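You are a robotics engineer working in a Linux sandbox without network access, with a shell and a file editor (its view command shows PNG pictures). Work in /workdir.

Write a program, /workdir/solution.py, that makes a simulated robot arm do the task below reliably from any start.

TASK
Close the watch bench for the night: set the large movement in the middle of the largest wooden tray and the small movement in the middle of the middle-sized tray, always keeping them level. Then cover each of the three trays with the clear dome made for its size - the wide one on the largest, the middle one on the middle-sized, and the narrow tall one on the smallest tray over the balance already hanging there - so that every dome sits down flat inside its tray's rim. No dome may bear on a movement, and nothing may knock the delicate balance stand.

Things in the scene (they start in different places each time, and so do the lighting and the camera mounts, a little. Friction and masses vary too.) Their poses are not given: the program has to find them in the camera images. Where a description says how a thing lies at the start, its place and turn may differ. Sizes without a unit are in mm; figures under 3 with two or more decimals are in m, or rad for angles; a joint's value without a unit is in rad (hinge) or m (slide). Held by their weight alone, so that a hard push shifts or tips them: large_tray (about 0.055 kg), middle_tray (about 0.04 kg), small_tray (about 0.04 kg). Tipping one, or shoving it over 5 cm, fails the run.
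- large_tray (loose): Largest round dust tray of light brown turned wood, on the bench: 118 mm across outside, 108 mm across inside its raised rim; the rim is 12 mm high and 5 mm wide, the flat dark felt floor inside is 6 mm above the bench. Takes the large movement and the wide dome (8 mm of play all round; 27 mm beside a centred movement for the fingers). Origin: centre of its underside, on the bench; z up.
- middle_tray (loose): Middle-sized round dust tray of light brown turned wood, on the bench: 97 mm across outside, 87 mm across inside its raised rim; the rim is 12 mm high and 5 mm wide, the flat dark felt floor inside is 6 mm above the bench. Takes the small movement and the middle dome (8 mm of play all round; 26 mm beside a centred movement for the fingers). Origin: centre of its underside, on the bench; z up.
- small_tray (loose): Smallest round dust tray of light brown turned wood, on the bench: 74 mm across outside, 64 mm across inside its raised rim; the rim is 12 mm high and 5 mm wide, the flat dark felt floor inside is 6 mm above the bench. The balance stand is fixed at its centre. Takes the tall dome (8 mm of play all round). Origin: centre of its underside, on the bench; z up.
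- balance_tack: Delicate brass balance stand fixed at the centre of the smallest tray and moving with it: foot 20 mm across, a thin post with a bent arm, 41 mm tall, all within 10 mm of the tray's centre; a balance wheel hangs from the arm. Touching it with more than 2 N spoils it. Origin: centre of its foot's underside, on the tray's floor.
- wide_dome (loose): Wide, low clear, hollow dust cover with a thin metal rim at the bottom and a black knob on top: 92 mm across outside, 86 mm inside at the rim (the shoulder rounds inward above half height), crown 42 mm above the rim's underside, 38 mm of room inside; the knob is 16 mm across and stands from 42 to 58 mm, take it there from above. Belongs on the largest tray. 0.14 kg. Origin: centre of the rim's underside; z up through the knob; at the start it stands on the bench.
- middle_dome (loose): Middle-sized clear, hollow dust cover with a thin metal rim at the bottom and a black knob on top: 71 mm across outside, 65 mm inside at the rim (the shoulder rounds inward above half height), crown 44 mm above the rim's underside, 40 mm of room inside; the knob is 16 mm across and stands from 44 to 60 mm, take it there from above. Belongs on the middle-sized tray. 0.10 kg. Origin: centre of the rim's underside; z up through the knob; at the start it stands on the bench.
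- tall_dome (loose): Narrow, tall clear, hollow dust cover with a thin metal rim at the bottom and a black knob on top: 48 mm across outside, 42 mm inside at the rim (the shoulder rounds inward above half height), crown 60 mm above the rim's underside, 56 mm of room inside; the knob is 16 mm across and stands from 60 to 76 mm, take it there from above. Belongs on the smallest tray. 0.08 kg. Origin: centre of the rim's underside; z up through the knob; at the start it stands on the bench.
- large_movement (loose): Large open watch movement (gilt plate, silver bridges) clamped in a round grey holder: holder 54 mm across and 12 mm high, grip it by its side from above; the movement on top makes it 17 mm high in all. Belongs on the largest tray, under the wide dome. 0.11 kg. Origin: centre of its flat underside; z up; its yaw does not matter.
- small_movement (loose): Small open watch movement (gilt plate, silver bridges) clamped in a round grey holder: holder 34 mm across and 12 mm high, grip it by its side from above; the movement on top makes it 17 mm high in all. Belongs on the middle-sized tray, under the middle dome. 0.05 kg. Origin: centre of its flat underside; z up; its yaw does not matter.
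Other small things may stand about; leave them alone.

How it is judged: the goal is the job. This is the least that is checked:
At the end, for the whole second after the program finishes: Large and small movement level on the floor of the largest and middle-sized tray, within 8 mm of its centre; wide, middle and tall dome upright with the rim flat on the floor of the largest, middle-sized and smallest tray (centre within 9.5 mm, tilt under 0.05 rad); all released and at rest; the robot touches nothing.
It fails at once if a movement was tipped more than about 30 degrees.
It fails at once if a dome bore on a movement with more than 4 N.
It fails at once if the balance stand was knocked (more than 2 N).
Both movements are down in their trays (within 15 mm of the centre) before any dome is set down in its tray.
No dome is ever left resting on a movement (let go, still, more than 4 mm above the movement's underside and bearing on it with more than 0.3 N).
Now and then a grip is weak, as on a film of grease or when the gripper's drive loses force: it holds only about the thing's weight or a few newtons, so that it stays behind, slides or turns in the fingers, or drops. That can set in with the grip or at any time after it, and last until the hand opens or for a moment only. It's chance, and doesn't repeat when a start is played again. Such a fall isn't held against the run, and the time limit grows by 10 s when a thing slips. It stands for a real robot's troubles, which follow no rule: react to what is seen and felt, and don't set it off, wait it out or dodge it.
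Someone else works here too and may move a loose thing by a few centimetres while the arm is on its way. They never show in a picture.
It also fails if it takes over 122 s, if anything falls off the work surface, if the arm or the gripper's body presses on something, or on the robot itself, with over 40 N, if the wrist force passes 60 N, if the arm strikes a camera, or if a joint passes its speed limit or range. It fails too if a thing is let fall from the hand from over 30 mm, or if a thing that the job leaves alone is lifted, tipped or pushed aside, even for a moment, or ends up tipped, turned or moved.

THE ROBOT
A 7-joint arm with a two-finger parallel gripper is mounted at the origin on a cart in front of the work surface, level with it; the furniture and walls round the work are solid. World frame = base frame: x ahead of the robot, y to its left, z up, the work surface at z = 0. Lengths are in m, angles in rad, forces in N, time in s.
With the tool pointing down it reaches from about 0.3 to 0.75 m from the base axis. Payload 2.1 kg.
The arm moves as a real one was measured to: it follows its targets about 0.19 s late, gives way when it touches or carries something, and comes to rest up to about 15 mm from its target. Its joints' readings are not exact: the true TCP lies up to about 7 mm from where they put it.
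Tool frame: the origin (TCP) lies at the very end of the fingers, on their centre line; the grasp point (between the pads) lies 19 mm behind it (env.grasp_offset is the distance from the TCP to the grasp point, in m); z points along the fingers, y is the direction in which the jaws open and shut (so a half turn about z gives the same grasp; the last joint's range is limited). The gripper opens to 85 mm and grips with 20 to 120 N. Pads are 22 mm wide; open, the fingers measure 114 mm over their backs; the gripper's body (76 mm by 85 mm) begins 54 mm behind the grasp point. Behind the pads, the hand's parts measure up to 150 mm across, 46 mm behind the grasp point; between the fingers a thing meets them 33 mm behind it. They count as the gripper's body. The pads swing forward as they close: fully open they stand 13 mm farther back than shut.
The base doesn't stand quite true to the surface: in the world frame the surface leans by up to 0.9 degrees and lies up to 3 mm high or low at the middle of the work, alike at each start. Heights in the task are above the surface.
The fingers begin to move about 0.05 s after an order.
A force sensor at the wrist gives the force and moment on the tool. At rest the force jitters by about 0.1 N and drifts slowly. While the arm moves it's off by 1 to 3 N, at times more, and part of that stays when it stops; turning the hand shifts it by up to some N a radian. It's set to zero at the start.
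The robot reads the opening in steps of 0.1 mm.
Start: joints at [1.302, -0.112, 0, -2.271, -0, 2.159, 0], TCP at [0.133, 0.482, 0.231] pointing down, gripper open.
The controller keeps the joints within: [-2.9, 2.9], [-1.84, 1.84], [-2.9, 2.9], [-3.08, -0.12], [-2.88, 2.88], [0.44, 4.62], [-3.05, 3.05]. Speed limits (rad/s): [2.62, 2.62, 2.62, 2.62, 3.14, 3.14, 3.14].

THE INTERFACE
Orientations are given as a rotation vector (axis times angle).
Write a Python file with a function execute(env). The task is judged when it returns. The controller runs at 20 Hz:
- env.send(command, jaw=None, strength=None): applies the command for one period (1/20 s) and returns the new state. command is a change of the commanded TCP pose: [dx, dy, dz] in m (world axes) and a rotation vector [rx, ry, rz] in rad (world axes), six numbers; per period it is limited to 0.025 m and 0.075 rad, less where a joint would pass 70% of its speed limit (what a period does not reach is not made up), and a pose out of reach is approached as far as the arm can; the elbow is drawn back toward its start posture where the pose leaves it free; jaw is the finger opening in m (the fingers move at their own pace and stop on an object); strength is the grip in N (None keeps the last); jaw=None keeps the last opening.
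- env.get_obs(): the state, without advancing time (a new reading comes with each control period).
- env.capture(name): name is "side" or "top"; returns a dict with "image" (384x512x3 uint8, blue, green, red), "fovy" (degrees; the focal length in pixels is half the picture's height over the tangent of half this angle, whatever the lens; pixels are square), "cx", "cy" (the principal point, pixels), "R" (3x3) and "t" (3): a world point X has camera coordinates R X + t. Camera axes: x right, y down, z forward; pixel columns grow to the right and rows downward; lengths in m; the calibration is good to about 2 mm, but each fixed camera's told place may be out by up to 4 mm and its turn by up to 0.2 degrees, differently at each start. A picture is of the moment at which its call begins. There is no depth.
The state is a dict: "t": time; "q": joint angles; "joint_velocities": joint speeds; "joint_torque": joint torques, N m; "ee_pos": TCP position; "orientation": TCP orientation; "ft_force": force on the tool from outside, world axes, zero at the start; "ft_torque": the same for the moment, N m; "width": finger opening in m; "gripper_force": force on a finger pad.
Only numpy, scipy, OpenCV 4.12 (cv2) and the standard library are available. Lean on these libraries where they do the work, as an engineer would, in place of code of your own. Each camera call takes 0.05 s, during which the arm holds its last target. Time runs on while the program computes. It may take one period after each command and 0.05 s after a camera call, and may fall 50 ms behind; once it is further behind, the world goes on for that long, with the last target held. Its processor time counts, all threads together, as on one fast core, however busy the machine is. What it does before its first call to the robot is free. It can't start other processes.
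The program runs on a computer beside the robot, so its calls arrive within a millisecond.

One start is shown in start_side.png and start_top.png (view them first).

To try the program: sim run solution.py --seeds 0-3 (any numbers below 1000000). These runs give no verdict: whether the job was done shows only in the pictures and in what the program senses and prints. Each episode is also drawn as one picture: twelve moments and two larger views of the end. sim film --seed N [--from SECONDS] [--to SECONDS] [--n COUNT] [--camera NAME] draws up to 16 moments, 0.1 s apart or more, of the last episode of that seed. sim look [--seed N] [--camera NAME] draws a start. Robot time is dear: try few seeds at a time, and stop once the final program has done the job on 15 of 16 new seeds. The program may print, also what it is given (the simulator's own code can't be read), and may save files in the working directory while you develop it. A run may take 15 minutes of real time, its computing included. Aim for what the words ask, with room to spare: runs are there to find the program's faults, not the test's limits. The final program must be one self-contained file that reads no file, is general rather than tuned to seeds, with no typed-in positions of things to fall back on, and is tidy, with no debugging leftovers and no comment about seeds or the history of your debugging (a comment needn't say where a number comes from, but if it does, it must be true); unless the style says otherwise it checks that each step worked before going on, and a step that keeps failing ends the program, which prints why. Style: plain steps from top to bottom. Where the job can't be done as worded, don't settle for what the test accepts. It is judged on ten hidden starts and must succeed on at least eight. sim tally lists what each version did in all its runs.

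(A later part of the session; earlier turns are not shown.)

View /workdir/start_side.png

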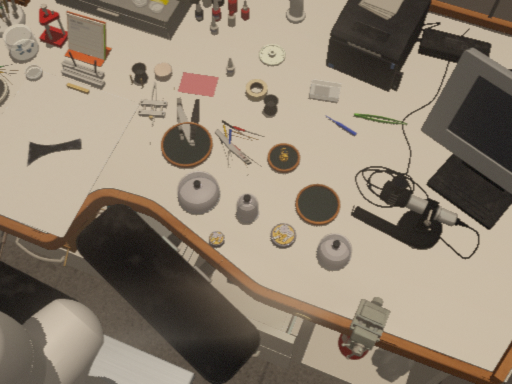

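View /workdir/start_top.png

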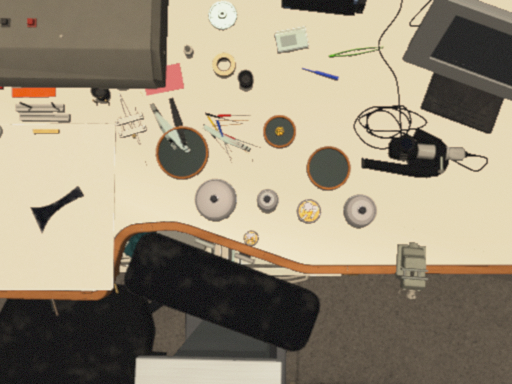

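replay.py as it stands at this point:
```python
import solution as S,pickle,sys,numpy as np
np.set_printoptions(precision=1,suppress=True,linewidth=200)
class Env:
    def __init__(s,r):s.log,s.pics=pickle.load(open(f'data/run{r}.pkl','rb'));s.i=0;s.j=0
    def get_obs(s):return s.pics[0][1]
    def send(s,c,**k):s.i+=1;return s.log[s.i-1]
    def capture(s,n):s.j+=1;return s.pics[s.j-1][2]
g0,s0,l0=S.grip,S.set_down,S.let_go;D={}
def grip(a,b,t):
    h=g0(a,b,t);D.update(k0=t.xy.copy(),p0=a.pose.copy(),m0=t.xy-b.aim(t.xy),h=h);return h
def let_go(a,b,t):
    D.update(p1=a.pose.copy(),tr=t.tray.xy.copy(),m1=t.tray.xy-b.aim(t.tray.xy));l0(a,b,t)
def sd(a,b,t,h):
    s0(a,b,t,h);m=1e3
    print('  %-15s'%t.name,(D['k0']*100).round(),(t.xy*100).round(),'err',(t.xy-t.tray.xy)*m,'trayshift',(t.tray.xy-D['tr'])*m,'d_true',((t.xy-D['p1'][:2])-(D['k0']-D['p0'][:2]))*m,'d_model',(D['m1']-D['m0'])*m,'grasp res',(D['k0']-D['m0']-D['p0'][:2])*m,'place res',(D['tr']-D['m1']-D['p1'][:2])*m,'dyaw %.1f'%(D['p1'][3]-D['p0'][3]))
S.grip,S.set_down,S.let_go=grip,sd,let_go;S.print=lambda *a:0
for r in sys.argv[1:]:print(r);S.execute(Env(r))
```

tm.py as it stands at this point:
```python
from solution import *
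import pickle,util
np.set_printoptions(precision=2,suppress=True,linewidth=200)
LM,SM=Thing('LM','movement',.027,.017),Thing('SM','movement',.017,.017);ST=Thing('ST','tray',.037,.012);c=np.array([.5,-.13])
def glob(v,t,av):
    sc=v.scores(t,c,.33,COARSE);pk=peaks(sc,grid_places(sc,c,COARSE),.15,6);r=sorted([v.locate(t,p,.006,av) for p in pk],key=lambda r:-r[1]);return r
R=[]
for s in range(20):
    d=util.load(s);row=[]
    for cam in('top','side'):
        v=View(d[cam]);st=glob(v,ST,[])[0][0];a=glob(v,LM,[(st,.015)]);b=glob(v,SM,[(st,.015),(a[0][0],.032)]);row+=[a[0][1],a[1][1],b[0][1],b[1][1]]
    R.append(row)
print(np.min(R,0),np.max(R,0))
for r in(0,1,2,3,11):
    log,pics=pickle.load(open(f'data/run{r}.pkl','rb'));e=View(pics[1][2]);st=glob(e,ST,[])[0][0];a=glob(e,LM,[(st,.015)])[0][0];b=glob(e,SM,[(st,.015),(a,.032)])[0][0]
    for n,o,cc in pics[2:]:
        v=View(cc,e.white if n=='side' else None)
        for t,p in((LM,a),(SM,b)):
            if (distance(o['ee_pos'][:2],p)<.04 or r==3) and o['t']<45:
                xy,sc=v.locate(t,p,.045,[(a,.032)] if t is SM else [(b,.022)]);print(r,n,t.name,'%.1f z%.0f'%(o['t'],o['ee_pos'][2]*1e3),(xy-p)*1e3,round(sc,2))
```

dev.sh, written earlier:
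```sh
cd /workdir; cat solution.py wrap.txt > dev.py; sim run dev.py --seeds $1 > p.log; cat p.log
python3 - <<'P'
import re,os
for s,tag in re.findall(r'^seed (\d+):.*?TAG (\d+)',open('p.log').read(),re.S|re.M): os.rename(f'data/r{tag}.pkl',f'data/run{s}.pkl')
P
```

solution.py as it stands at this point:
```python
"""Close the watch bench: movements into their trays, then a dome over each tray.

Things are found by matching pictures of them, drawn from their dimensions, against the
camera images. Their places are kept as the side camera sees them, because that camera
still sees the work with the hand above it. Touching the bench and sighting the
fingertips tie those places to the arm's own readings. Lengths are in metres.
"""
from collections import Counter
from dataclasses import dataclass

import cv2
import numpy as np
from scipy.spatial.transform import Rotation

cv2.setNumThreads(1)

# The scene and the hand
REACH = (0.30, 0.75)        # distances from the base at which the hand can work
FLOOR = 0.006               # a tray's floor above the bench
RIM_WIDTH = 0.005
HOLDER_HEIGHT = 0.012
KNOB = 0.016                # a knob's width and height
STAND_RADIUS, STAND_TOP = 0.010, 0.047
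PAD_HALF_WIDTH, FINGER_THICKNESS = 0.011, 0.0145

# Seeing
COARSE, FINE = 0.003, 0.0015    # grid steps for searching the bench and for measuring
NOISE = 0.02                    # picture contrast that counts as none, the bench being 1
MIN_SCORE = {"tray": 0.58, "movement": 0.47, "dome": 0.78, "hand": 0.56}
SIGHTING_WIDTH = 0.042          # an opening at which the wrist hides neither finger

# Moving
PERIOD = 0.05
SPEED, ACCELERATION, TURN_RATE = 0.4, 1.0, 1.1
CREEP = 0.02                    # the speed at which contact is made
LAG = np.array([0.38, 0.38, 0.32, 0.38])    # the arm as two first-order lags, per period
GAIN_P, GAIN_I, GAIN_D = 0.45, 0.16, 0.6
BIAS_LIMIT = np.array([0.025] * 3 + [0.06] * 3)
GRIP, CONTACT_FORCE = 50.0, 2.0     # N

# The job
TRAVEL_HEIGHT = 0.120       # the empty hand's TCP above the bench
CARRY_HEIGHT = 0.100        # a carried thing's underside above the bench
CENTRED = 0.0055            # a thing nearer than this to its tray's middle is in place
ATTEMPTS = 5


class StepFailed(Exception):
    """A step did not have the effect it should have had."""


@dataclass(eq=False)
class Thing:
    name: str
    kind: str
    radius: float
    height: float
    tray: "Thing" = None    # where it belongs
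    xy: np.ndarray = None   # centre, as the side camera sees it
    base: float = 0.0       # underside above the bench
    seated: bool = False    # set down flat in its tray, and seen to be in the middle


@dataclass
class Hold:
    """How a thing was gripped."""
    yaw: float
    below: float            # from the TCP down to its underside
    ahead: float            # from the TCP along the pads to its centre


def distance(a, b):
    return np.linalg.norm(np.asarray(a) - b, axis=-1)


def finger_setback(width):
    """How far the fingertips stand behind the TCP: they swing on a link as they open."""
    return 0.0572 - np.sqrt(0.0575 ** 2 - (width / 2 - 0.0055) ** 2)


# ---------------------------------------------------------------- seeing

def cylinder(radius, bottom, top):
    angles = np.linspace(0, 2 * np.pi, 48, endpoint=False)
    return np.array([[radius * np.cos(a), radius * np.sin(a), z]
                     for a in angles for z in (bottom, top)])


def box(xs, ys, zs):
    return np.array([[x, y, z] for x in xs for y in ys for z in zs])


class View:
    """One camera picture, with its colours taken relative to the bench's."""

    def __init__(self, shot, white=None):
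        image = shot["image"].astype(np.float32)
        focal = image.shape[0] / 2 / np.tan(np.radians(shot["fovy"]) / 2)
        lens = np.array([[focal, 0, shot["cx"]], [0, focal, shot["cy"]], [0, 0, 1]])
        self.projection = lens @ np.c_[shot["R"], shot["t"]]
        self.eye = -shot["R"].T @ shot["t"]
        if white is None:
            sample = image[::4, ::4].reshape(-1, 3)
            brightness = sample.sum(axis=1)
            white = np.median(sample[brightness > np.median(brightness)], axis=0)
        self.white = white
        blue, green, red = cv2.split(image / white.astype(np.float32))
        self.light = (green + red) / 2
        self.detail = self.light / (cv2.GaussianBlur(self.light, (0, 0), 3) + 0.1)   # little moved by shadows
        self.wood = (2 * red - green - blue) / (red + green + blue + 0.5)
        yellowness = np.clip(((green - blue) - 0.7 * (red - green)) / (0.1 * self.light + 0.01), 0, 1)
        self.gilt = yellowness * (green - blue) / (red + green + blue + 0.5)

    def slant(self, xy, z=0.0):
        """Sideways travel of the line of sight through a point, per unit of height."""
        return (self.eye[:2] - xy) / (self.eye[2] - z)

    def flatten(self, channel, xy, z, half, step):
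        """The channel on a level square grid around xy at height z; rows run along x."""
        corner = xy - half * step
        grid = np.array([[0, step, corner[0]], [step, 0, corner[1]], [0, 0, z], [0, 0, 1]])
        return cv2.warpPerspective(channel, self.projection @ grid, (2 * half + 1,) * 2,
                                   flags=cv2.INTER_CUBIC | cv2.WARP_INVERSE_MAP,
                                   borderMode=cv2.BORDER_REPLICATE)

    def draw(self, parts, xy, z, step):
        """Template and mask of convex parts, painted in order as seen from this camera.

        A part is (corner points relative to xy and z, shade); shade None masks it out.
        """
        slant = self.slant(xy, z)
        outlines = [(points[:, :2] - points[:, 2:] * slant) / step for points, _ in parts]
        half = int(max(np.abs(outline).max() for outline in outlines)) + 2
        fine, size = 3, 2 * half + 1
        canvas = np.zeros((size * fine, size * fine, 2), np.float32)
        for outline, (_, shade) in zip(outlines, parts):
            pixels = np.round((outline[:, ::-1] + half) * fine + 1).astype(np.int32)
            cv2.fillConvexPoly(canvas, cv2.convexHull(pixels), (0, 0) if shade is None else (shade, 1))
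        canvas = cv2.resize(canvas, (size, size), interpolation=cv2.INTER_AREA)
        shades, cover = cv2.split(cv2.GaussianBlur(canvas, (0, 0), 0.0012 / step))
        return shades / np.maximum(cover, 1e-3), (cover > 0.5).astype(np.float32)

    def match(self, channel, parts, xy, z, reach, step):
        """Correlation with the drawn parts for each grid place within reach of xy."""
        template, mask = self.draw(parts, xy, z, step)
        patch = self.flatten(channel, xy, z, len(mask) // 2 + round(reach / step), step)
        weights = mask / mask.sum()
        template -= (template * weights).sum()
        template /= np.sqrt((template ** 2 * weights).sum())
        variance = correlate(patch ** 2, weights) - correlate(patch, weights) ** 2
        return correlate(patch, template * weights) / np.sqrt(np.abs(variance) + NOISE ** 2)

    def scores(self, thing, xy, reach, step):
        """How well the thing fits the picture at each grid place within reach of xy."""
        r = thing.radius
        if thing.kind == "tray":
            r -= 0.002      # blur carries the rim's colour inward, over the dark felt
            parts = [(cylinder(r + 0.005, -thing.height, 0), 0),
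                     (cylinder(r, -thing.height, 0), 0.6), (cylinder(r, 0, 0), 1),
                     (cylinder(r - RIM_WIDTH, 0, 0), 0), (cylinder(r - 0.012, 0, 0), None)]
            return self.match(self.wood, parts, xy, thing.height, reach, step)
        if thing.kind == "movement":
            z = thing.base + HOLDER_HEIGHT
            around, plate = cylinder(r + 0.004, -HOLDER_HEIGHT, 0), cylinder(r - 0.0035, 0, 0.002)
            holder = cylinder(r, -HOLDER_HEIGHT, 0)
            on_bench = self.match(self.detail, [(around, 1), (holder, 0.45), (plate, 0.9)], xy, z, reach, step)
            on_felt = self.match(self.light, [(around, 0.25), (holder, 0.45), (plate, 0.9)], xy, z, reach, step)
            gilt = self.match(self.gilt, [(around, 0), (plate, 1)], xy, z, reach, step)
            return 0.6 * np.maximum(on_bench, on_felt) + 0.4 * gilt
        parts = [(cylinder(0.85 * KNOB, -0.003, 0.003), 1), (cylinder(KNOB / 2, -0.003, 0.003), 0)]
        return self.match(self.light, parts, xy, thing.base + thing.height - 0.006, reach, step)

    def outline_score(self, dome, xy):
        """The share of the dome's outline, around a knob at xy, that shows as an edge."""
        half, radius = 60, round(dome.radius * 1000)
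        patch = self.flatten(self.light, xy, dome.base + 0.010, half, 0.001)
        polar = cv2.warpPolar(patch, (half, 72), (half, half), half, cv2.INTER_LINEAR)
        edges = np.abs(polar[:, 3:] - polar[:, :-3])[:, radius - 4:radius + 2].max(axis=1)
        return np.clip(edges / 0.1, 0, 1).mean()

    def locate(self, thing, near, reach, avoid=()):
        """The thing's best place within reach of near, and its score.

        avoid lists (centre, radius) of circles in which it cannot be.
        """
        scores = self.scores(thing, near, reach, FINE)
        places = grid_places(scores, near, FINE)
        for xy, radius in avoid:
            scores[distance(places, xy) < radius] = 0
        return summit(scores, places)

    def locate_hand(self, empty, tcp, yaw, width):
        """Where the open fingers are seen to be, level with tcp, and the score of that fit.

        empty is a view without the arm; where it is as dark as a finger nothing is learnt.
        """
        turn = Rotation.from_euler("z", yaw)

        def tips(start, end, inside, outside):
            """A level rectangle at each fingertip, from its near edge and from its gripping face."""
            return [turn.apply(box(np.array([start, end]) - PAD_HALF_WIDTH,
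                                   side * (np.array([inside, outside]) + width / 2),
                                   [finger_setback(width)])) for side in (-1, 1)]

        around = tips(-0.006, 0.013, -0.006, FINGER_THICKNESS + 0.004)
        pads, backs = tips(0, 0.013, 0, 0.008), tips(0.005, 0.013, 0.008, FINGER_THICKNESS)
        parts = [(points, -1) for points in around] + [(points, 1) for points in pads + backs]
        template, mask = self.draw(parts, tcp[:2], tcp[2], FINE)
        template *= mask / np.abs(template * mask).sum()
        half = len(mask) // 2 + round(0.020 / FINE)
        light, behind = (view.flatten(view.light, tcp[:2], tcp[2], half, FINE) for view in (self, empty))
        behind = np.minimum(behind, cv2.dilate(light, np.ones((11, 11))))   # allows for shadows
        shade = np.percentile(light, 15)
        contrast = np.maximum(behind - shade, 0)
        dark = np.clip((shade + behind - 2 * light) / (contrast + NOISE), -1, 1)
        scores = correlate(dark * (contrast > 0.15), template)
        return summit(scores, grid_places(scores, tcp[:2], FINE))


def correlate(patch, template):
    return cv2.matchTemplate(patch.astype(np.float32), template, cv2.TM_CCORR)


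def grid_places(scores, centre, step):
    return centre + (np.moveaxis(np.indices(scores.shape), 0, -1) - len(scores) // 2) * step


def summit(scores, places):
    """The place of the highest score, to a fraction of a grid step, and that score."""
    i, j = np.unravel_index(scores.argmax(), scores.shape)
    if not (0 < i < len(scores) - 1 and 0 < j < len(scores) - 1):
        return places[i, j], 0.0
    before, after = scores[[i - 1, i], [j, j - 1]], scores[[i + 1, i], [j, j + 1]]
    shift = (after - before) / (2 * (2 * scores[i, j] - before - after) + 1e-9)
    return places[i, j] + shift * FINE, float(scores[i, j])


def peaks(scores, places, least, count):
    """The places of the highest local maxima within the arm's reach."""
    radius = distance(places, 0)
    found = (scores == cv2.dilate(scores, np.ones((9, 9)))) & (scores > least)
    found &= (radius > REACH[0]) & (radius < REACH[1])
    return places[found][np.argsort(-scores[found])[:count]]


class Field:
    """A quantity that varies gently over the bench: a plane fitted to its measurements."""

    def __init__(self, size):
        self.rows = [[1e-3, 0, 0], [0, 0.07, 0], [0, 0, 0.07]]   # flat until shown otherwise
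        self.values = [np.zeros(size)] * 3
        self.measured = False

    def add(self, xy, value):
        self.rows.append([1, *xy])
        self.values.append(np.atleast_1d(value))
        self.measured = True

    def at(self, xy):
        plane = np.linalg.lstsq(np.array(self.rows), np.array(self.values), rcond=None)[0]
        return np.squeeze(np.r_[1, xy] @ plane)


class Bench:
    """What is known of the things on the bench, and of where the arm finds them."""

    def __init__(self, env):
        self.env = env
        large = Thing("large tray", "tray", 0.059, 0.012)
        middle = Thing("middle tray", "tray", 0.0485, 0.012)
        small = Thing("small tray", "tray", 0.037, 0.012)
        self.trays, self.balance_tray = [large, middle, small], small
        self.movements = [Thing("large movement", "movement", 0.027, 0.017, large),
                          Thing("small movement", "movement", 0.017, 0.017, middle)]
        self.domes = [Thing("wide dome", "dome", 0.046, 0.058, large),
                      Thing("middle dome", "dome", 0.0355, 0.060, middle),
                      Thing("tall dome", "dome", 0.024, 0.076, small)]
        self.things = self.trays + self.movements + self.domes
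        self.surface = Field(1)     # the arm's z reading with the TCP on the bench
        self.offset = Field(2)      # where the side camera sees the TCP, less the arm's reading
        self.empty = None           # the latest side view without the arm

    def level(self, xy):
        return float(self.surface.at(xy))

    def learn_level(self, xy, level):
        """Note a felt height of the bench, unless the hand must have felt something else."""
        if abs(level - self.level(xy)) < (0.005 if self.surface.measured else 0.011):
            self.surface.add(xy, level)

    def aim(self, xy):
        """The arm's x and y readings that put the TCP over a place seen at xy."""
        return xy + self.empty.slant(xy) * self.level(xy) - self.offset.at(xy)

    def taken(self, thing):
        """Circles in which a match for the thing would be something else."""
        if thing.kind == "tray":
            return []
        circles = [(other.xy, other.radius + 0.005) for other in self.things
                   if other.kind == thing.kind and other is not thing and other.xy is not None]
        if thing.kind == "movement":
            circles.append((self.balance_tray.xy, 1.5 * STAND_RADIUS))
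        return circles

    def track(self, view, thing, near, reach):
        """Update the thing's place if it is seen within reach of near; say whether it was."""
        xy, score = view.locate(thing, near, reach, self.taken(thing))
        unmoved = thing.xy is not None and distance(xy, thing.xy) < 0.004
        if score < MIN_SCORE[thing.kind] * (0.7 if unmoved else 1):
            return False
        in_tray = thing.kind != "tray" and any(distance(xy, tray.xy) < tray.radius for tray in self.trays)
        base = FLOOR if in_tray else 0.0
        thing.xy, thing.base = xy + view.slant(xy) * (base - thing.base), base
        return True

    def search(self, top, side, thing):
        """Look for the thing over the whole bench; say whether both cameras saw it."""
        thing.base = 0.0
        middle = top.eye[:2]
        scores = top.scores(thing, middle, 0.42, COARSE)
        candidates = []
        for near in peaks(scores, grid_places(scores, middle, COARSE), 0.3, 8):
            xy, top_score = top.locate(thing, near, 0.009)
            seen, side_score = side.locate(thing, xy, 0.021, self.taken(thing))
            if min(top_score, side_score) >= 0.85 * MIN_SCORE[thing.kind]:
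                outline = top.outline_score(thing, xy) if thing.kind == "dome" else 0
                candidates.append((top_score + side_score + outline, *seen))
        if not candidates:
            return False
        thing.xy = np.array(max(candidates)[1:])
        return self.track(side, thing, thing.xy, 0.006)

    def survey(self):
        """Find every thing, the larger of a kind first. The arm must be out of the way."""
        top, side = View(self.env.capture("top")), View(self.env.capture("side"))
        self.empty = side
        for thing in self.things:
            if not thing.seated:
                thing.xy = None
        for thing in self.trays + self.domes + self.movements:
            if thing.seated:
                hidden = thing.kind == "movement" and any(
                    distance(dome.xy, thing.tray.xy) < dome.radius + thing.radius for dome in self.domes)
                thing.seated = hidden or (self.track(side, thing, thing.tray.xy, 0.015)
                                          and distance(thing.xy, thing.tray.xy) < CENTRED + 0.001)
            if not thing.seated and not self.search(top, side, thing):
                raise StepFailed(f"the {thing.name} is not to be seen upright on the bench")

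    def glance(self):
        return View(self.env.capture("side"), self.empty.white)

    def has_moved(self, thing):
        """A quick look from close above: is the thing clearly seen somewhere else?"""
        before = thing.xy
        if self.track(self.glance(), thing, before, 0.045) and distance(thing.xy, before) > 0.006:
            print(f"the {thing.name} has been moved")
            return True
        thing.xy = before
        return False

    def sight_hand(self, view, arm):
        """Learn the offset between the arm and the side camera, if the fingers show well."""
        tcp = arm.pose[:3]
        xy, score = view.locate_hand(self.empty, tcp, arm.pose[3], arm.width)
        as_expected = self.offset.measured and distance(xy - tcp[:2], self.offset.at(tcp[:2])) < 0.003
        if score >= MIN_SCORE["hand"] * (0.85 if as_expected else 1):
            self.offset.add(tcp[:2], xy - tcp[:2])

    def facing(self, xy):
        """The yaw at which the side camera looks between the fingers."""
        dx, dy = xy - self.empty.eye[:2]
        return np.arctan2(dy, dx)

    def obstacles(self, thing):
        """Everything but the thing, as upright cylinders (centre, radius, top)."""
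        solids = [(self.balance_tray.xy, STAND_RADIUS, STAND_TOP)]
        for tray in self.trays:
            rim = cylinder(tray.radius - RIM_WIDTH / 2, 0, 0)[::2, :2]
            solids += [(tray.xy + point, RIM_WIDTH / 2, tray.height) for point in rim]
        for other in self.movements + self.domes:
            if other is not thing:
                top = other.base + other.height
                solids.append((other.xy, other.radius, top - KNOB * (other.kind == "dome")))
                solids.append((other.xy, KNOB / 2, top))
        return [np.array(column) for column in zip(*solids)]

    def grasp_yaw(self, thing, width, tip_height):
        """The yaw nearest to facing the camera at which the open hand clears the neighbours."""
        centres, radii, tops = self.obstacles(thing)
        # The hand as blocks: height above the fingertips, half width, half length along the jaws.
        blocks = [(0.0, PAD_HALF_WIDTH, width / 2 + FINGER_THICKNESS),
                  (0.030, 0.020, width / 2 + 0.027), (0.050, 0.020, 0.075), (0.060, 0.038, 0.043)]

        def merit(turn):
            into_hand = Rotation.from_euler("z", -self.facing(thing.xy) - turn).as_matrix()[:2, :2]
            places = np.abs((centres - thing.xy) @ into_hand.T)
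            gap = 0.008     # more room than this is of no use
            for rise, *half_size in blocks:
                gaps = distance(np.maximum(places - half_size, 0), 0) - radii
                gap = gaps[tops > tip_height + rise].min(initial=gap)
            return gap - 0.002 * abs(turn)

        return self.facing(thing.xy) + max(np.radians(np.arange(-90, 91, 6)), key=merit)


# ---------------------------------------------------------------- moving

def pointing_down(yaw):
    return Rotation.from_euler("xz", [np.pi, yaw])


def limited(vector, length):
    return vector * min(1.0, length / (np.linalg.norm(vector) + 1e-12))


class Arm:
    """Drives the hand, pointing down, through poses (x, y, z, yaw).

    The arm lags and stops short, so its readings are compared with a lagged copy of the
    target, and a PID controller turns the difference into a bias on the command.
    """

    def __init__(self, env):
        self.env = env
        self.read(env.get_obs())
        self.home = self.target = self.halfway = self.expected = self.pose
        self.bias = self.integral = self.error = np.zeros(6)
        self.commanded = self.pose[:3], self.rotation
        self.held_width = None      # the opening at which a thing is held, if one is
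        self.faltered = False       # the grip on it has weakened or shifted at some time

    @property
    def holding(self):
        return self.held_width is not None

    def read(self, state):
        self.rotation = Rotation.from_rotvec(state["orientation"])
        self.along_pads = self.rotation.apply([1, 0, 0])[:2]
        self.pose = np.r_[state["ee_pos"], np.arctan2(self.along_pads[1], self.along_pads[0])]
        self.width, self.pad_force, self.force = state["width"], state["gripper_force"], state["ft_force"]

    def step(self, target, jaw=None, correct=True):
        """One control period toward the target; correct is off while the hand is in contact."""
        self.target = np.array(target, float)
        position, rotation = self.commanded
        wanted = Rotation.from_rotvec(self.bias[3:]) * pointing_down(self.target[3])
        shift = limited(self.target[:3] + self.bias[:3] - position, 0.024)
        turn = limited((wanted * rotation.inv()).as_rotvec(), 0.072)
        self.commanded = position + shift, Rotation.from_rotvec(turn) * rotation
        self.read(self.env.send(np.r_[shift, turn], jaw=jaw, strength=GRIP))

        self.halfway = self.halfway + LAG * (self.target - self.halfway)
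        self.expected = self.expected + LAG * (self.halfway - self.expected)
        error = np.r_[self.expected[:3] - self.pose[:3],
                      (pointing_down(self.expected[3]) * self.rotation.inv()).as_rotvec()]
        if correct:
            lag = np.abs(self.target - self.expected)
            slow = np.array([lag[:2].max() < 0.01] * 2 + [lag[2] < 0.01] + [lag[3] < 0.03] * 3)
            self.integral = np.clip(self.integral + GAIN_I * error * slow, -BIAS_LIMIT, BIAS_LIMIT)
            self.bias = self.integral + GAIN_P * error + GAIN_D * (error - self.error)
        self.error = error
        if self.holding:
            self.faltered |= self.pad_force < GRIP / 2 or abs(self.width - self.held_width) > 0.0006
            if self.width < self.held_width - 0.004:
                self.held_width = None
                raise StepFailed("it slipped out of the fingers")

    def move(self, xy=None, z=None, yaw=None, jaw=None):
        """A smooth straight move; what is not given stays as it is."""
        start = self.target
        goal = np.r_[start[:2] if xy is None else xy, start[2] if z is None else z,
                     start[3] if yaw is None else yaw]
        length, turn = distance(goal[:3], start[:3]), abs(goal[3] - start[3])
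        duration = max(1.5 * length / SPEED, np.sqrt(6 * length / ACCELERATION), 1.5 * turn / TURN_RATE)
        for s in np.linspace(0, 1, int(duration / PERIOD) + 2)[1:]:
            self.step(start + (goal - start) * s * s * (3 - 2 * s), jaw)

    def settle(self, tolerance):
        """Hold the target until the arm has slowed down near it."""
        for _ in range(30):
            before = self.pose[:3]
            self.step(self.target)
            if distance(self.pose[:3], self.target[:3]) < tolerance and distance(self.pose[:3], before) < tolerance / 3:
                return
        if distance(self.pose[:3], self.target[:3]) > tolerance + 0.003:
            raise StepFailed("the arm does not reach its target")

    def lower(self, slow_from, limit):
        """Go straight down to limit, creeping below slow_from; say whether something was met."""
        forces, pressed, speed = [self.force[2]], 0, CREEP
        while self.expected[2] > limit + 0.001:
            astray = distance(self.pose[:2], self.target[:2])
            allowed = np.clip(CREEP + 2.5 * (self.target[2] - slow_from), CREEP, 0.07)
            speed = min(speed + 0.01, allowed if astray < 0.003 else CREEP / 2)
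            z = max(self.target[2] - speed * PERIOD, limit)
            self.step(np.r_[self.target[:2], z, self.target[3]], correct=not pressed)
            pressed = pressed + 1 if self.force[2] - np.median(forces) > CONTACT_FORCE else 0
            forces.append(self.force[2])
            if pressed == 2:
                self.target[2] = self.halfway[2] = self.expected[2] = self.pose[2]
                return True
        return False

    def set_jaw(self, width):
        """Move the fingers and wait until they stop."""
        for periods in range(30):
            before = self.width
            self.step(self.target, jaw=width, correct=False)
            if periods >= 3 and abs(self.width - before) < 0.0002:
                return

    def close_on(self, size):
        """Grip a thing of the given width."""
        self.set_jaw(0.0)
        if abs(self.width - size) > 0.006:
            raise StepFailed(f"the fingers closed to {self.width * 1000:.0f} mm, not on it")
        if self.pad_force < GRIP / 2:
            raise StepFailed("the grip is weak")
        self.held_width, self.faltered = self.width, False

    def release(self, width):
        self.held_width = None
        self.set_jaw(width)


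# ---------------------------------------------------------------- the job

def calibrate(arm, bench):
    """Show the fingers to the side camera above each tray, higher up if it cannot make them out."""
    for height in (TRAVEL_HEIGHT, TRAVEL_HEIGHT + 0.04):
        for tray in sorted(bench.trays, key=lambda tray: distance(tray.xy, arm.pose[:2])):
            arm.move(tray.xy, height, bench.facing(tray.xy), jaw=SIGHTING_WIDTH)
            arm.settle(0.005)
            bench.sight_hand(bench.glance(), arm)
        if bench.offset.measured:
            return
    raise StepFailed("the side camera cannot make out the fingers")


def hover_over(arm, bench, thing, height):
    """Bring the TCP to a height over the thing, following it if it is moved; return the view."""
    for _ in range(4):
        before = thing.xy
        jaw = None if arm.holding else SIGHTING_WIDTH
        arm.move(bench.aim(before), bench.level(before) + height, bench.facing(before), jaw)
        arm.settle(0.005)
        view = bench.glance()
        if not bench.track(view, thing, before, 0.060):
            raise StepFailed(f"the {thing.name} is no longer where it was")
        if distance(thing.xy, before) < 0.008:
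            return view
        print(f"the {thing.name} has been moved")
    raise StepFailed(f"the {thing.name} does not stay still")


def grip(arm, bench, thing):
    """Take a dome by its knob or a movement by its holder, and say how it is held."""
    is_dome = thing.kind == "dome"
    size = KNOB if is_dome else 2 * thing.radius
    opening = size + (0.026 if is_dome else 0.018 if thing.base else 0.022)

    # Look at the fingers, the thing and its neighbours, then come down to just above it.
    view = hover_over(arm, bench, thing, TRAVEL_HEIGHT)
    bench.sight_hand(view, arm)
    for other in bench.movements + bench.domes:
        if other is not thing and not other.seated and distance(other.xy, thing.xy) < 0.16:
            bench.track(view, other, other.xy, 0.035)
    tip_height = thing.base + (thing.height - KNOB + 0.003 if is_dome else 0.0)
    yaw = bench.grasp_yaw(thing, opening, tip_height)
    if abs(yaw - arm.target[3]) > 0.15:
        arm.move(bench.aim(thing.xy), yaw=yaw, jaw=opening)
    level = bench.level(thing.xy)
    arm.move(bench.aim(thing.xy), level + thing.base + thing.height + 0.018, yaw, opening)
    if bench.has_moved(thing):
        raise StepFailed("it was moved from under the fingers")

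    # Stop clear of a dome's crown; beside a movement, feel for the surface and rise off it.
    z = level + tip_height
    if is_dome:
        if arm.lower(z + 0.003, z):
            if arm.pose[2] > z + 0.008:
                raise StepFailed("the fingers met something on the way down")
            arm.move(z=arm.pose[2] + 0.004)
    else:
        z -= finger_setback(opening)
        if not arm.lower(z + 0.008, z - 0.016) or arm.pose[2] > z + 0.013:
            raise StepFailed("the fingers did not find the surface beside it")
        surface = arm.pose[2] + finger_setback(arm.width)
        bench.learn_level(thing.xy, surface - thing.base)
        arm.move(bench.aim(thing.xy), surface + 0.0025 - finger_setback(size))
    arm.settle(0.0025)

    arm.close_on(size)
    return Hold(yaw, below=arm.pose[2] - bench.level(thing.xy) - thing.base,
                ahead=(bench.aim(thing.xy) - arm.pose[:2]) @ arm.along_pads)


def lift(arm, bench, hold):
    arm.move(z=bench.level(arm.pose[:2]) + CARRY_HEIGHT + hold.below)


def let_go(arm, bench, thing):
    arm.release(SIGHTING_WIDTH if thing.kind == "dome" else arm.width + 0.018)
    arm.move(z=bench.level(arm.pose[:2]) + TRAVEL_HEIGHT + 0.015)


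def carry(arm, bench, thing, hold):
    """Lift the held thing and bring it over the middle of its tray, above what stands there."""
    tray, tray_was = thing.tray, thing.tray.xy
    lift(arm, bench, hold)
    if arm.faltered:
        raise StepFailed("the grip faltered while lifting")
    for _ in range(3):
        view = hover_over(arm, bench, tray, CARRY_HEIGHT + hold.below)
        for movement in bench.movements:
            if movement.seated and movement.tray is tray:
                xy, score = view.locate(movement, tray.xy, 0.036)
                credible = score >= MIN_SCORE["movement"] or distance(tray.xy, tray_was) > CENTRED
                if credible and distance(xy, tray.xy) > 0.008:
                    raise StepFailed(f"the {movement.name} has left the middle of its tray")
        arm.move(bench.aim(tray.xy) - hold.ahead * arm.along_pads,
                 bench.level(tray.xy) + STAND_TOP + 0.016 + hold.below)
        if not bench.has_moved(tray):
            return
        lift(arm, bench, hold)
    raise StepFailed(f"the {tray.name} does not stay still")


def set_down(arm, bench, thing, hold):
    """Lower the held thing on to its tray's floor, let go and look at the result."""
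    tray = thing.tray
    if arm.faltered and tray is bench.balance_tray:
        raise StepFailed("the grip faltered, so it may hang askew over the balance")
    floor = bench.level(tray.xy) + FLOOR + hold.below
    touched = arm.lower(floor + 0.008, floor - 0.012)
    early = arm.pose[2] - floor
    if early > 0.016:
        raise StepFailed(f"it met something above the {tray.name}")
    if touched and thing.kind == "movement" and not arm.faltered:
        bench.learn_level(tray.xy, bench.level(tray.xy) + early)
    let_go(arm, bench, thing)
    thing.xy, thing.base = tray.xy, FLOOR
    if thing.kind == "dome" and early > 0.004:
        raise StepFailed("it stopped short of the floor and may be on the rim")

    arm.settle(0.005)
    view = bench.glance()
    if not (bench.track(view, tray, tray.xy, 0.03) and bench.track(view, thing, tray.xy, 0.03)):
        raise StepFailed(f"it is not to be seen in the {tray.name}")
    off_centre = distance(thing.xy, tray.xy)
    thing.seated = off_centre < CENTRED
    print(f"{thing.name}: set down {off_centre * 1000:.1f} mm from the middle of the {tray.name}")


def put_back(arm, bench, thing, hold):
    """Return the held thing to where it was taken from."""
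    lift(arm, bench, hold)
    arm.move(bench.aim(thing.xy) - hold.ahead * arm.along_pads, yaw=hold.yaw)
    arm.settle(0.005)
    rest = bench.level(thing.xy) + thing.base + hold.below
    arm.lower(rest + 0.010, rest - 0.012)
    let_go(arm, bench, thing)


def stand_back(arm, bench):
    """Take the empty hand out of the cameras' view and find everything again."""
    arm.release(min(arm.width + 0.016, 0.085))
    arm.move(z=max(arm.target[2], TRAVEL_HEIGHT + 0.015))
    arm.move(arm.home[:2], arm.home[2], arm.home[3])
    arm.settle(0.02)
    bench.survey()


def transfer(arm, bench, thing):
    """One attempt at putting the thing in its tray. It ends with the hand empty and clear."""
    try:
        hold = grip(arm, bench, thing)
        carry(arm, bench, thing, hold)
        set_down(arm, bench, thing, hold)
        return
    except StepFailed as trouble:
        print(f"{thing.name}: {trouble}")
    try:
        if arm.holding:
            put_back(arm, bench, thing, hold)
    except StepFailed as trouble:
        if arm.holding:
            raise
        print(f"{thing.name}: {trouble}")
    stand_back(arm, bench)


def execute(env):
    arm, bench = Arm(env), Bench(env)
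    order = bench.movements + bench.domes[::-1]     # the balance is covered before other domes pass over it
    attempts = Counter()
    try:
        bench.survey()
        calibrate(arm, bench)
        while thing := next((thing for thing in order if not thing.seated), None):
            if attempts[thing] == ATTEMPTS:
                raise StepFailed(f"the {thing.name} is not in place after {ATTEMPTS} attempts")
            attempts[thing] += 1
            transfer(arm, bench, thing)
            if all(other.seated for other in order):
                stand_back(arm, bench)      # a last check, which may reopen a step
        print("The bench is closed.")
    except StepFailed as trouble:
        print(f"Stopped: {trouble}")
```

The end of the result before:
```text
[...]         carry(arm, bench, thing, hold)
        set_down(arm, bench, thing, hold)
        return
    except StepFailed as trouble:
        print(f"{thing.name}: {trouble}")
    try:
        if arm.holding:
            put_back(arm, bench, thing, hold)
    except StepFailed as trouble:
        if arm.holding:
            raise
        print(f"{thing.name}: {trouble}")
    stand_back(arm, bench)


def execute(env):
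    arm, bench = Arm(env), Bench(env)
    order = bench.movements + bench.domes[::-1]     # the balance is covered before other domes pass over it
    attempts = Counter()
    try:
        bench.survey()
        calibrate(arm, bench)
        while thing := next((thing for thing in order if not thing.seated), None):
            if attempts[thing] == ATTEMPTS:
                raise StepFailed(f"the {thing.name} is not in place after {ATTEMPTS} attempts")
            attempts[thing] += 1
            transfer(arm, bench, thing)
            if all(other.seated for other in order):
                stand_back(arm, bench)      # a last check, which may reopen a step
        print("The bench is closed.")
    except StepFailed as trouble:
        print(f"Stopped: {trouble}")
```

```bash
cd /workdir; python3 - <<'E'
import sys;sys.argv=sys.argv[:1]
import solution as S,numpy as np
import replay as R
S.grip,S.set_down,S.let_go=R.g0,R.s0,R.l0
l0=S.Arm.lower;M=[]
def l1(s,a,b):
    i=s.env.i;k=l0(s,a,b);F=[l['ft_force'][2] for l in s.env.log[i-1:s.env.i]];F=F[:-5] if k else F
    d=[F[j]-np.median(F[:j]) for j in range(1,len(F))];M.append(max(min(x,y) for x,y in zip(d,d[1:])));return k
S.Arm.lower=l1
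for r in range(20,28):S.execute(R.Env(r))
print(len(M),np.sort(M)[-10:].round(2))
E
cp wrap.txt wrap_plain.txt; cat >> wrap.txt <<'E'

_exec2=execute
def execute(env):
    plan={'large movement':'drop','wide dome':'drop','middle dome':'tray'} if env.capture('top')['t'][0]*1e5%2<1 else {'small movement':'drop','tall dome':'drop','large movement':'tray'}
    c0=globals()['carry'];s0=Arm.step;st={}
    def carry(arm,bench,thing,hold):
        w=plan.pop(thing.name,None);st.clear()
        if w:print('INJECT',w,thing.name)
        if w=='tray':thing.tray.xy=thing.tray.xy+[.02,-.02]
        if w=='drop':st.update(a=arm.pose[:2].copy(),d=distance(thing.xy,thing.tray.xy),n=0)
        c0(arm,bench,thing,hold)
    def step(s,t,jaw=None,correct=True):
        if st and s.holding and (st['n'] or distance(s.pose[:2],st['a'])>st['d']*.5):
            st['n']+=1;jaw=s.held_width+.006 if st['n']<5 else 0.
        s0(s,t,jaw,correct)
    globals()['carry']=carry;Arm.step=step
    _exec2(env)
E
bash dev.sh 30-33; mv wrap.txt wrap_fault.txt; mv wrap_plain.txt wrap.txt
```

```text
86 [1.1 1.2 1.3 1.3 1.3 1.3 1.4 1.6 1.6 1.9]
seed 30: stopped at 64.99 s: the arm or the gripper's body pressed on something with over 40 N (arm wrist2 on bench_lamp_c4) (64.99 s, 1.34 s of it while the program computed)
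  peaks (forces smoothed over 0.04 s; joint_speed as a share of its limit): {'wrist_N': 11.19, 'joint_speed': 0.36}
    11.7 INJECT tray large movement
    14.2 the large tray has been moved
    19.2 large movement: set down 2.4 mm from the middle of the large tray
    25.2 INJECT drop small movement
    27.1 small movement: it slipped out of the fingers
    44.0 small movement: set down 1.6 mm from the middle of the middle tray
    47.6 INJECT drop tall dome
    49.6 tall dome: it slipped out of the fingers
    58.7 tall dome: the fingers closed to 0 mm, not on it
seed 31: ran (19.59 s, 0.94 s of it while the program computed)
  peaks (forces smoothed over 0.04 s; joint_speed as a share of its limit): {'wrist_N': 9.94, 'joint_speed': 0.29}; upsets: ['large_movement was moved 18 mm at 3.8 s']
    7.8 the large movement has been moved
    13.1 INJECT drop large movement
    15.0 large movement: it slipped out of the fingers
    17.9 Stopped: the large movement is not to be seen upright on the bench
seed 32: ran (103.47 s, 1.57 s of it while the program computed)
  peaks (forces smoothed over 0.04 s; joint_speed as a share of its limit): {'wrist_N': 14.62, 'joint_speed': 0.45}
    12.2 INJECT tray large movement
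    14.9 the large tray has been moved
    20.2 large movement: set down 1.7 mm from the middle of the large tray
    25.9 INJECT drop small movement
    27.8 small movement: it slipped out of the fingers
    44.3 small movement: set down 1.0 mm from the middle of the middle tray
    48.2 INJECT drop tall dome
    48.7 tall dome: it slipped out of the fingers
    63.6 tall dome: set down 1.9 mm from the middle of the small tray
    67.7 middle dome: the grip faltered while lifting
    88.8 middle dome: set down 0.8 mm from the middle of the middle tray
    98.4 wide dome: set down 1.9 mm from the middle of the large tray
    102.0 The bench is closed.
seed 33: ran (61.46 s, 1.21 s of it while the program computed)
  peaks (forces smoothed over 0.04 s; joint_speed as a share of its limit): {'wrist_N': 14.62, 'joint_speed': 0.38}; upsets: ['large_movement was moved 18 mm at 4.1 s']
    7.7 the large movement has been moved
    14.2 INJECT tray large movement
    17.4 the large tray has been moved
    22.5 large movement: set down 1.6 mm from the middle of the large tray
    28.4 INJECT drop small movement
    29.2 small movement: the grip faltered while lifting
    50.7 small movement: set down 0.6 mm from the middle of the middle tray
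    54.4 INJECT drop tall dome
    56.3 tall dome: it slipped out of the fingers
    59.9 Stopped: the tall dome is not to be seen upright on the bench
4 run
```

```bash
cd /workdir; sim film --seed 30 --from 48 --to 65 --n 12; sim film --seed 31 --from 14.4 --to 16 --n 8;sim film --seed 33 --from 55.6 --to 57.2 --n 8; ls -t pics | head; ls data | grep -v -e ^run -e seed
```

```text
picture: /workdir/pics/part_0_30.png
picture: /workdir/pics/part_1_31.png
picture: /workdir/pics/part_2_33.png
part_2_33.png
part_1_31.png
part_0_30.png
film_49_33.png
film_49_32.png
film_49_31.png
film_49_30.png
f.png
film_45_27.png
film_45_26.png
probe2.pkl
```

View /workdir/pics/film_49_30.png

View /workdir/pics/part_1_31.png

View /workdir/pics/part_2_33.png

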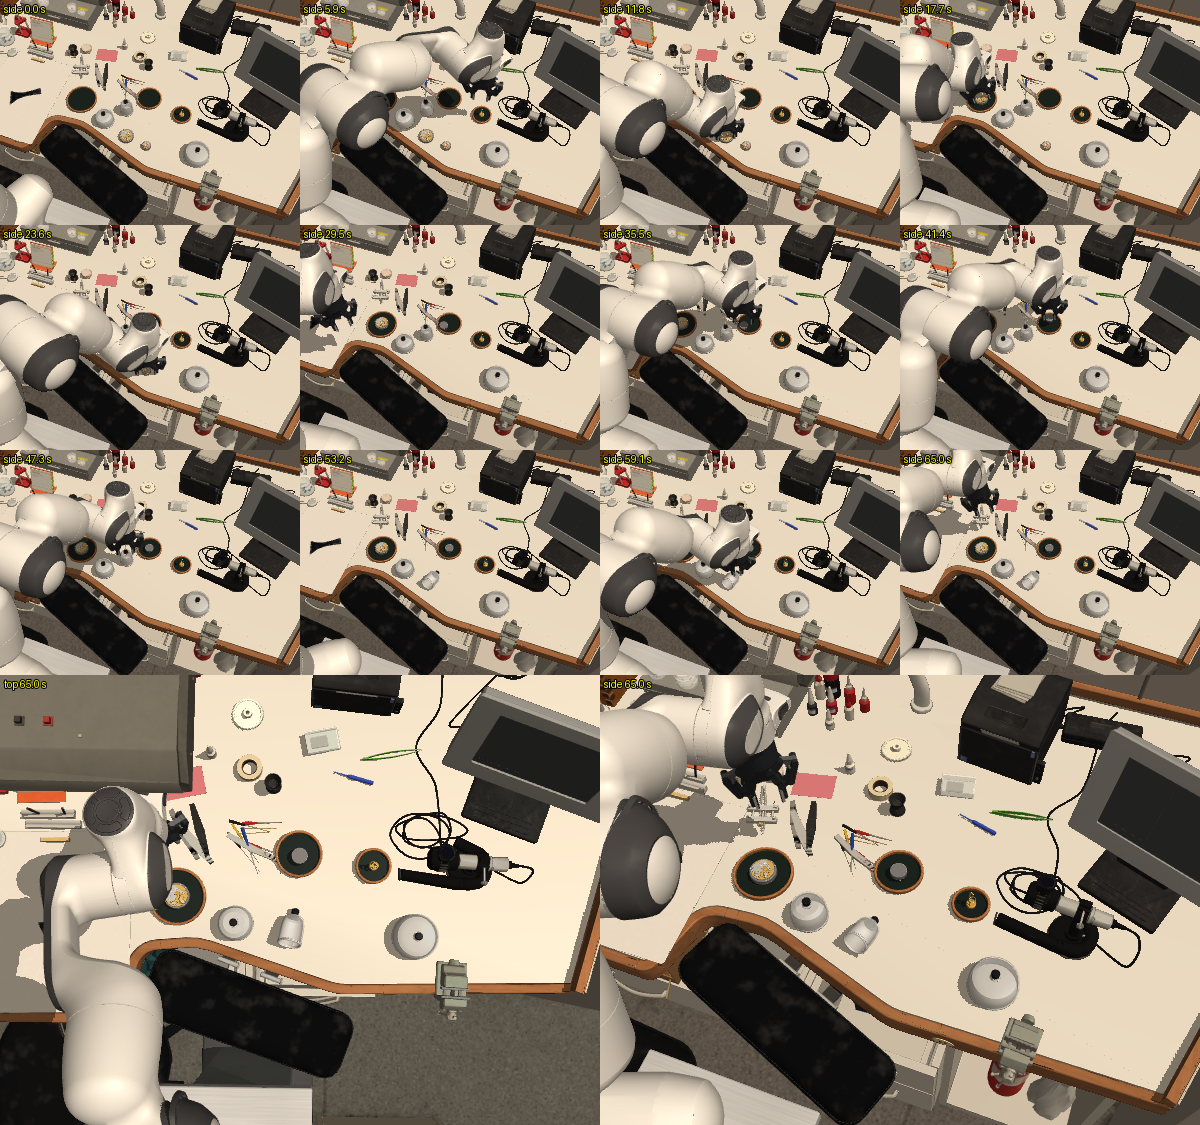

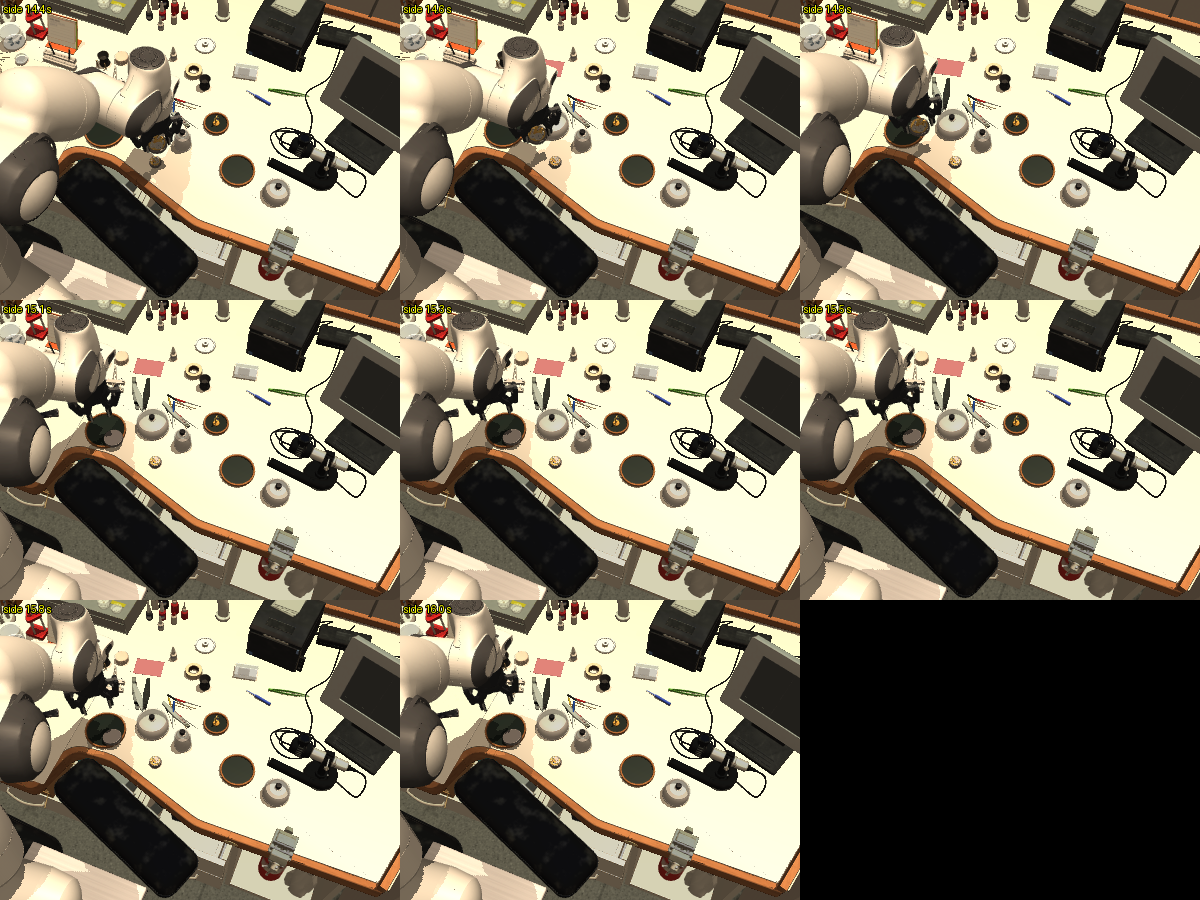

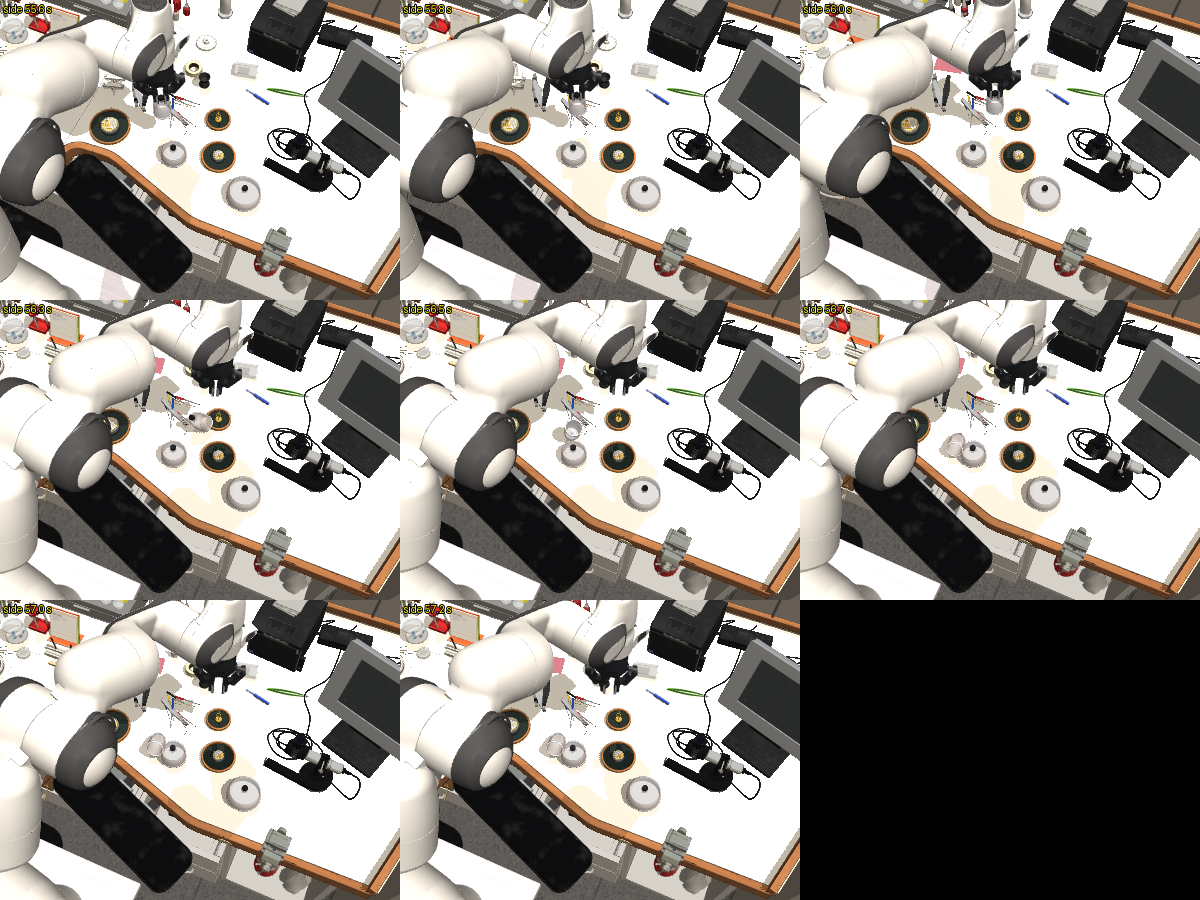

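```bash
cd /workdir; cp solution.py prev.py; python3 - <<'E'
import sys;sys.argv=sys.argv[:1]
import solution as S,numpy as np,pickle
import replay as R
S.grip,S.set_down,S.let_go=R.g0,R.s0,R.l0
l0=S.Arm.lower;M=[]
def l1(s,a,b):
    i=s.env.i;k=l0(s,a,b);F=np.array([l['ft_force'][2] for l in s.env.log]);e=s.env.i-(5 if k else 0)
    d=[F[j]-np.median(F[j-30:j]) for j in range(i,e)];M.append(max(min(x,y) for x,y in zip(d,d[1:])));return k
S.Arm.lower=l1
for r in range(20,28):S.execute(R.Env(r))
print(len(M),np.sort(M)[-10:].round(2))
log,_=pickle.load(open('data/run30.pkl','rb'))
for l in log[-12::2]:print(l['ee_pos'].round(3),l['target'].round(3))
import glob
print('furthest left-side reach',sorted([(round(max([l['ee_pos'][0] for l in pickle.load(open(f,'rb'))[0] if l['ee_pos'][1]>-.02]),3),f[8:]) for f in glob.glob('data/run*.pkl')])[-6:])
E
python3 - <<'E'
s=open('solution.py').read()
def rep(a,b):
    global s
    assert a in s,a
    s=s.replace(a,b)
rep("            return 0.6 * np.maximum(on_bench, on_felt) + 0.4 * gilt\n","            # A holder that shows no gilt lies upside down, however round it is.\n            return np.minimum(0.6 * np.maximum(on_bench, on_felt) + 0.4 * gilt, 1.5 * gilt)\n")
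rep(">= 0.85 * MIN_SCORE[thing.kind]",">= MIN_SCORE[thing.kind]")
rep('"dome": 0.78','"dome": 0.8')
rep("from collections import Counter","from collections import Counter, deque")
rep("        self.env = env\n        self.read(","        self.env = env\n        self.upward_force = deque(maxlen=30)    # the wrist sensor's latest readings\n        self.read(")
rep('''        self.width, self.pad_force, self.force = state["width"], state["gripper_force"], state["ft_force"]
''','''        self.width, self.pad_force = state["width"], state["gripper_force"]
        self.upward_force.append(state["ft_force"][2])
''')
rep("forces, pressed, speed = [self.force[2]], 0, CREEP","pressed, speed = 0, CREEP")
rep('''            pressed = pressed + 1 if self.force[2] - np.median(forces) > CONTACT_FORCE else 0
            forces.append(self.force[2])
''','''            rise = self.upward_force[-1] - np.median(self.upward_force)
            pressed = pressed + 1 if rise > CONTACT_FORCE else 0
''')
open('solution.py','w').write(s)
E
python3 tm.py | awk 'NR==1{print} NR>1{printf "%s ",$NF}'; echo; cat > sv.py <<'E'
from solution import *
import pickle,glob
np.set_printoptions(precision=3,suppress=True,linewidth=200)
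class E:
    def __init__(s,t,c):s.d={'top':t,'side':c}
    def capture(s,n):return s.d[n]
W=[]
for f in sorted(glob.glob('data/run*.pkl')+glob.glob('data/seed*.pkl')):
    d=pickle.load(open(f,'rb'))
    if 'seed' in f: pairs=[(0,d['top'],d['side'])]
    else: p=d[1];pairs=[(p[i][1]['t'],p[i][2],p[i+1][2]) for i in range(len(p)-1) if p[i][0]=='top'];pairs=pairs[:-1] if pairs[-1][0]>61 and 'run30' not in f else pairs
    for t,a,c in pairs:
        b=Bench(E(a,c))
        try:
            b.survey();top=View(a);W.append([min(top.locate(x,x.xy,.021,b.taken(x))[1],b.empty.locate(x,x.xy,.006)[1]) for x in b.things])
            if t>1:print(f,'%.0f'%t,np.array(W[-1]))
        except StepFailed as e:print(f,'%.0f'%t,e)
print(np.min(W,0))
E
python3 sv.py
```

```text
86 [0.8 0.8 0.8 0.8 0.9 0.9 0.9 0.9 1.  1.1]
[0.5 0.2 0.2] [0.5 0.2 0.1 0.8]
[0.5 0.2 0.2] [0.6 0.2 0.1 0.7]
[0.5 0.2 0.2] [0.6 0.2 0.1 0.7]
[0.6 0.2 0.1] [0.6 0.1 0.1 0.7]
[0.6 0.1 0.1] [0.6 0.1 0.1 0.7]
[0.6 0.1 0.1] [0.6 0.1 0.1 0.6]
furthest left-side reach [(np.float64(0.594), '26.pkl'), (np.float64(0.605), '9.pkl'), (np.float64(0.61), '1.pkl'), (np.float64(0.611), '5.pkl'), (np.float64(0.612), '30.pkl'), (np.float64(0.615), '4.pkl')]
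[0.65 0.23 0.61 0.33 0.65 0.28 0.63 0.34] [0.73 0.33 0.71 0.37 0.74 0.42 0.72 0.42]
0.57 0.56 0.58 0.64 0.59 0.63 0.63 0.4 0.71 0.71 0.29 0.66 0.63 0.66 0.69 0.48 0.53 0.53 0.68 0.49 0.2 0.58 0.36 0.58 0.0 0.13 0.55 0.15 0.55 0.17 0.55 0.2 0.67 0.19 0.68 0.24 0.0 0.24 0.0 0.24 0.0 0.23 0.03 0.24 0.03 0.22 0.02 0.2 0.02 0.08 0.0 0.24 0.0 0.68 0.66 0.67 0.67 
data/run22.pkl 34 [0.93  0.94  0.943 0.708 0.548 0.955 0.951 0.923]
data/run25.pkl 0 the small movement is not to be seen upright on the bench
data/run25.pkl 21 the small movement is not to be seen upright on the bench
data/run27.pkl 34 [0.932 0.946 0.92  0.698 0.684 0.929 0.945 0.904]
data/run3.pkl 45 [0.898 0.869 0.809 0.691 0.697 0.94  0.943 0.864]
data/run30.pkl 31 the small movement is not to be seen upright on the bench
data/run30.pkl 53 the tall dome is not to be seen upright on the bench
data/run30.pkl 62 the tall dome is not to be seen upright on the bench
data/run31.pkl 18 the large movement is not to be seen upright on the bench
data/run32.pkl 31 [0.939 0.94  0.951 0.68  0.625 0.952 0.938 0.922]
data/run32.pkl 52 [0.94  0.94  0.952 0.678 0.668 0.952 0.939 0.921]
data/run32.pkl 76 [0.939 0.94  0.827 0.679 0.671 0.953 0.94  0.921]
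data/run33.pkl 37 [0.925 0.943 0.933 0.778 0.708 0.978 0.962 0.921]
data/run33.pkl 60 the tall dome is not to be seen upright on the bench
data/run6.pkl 48 [0.932 0.937 0.838 0.666 0.676 0.953 0.943 0.911]
[0.898 0.869 0.809 0.587 0.548 0.896 0.898 0.837]
```

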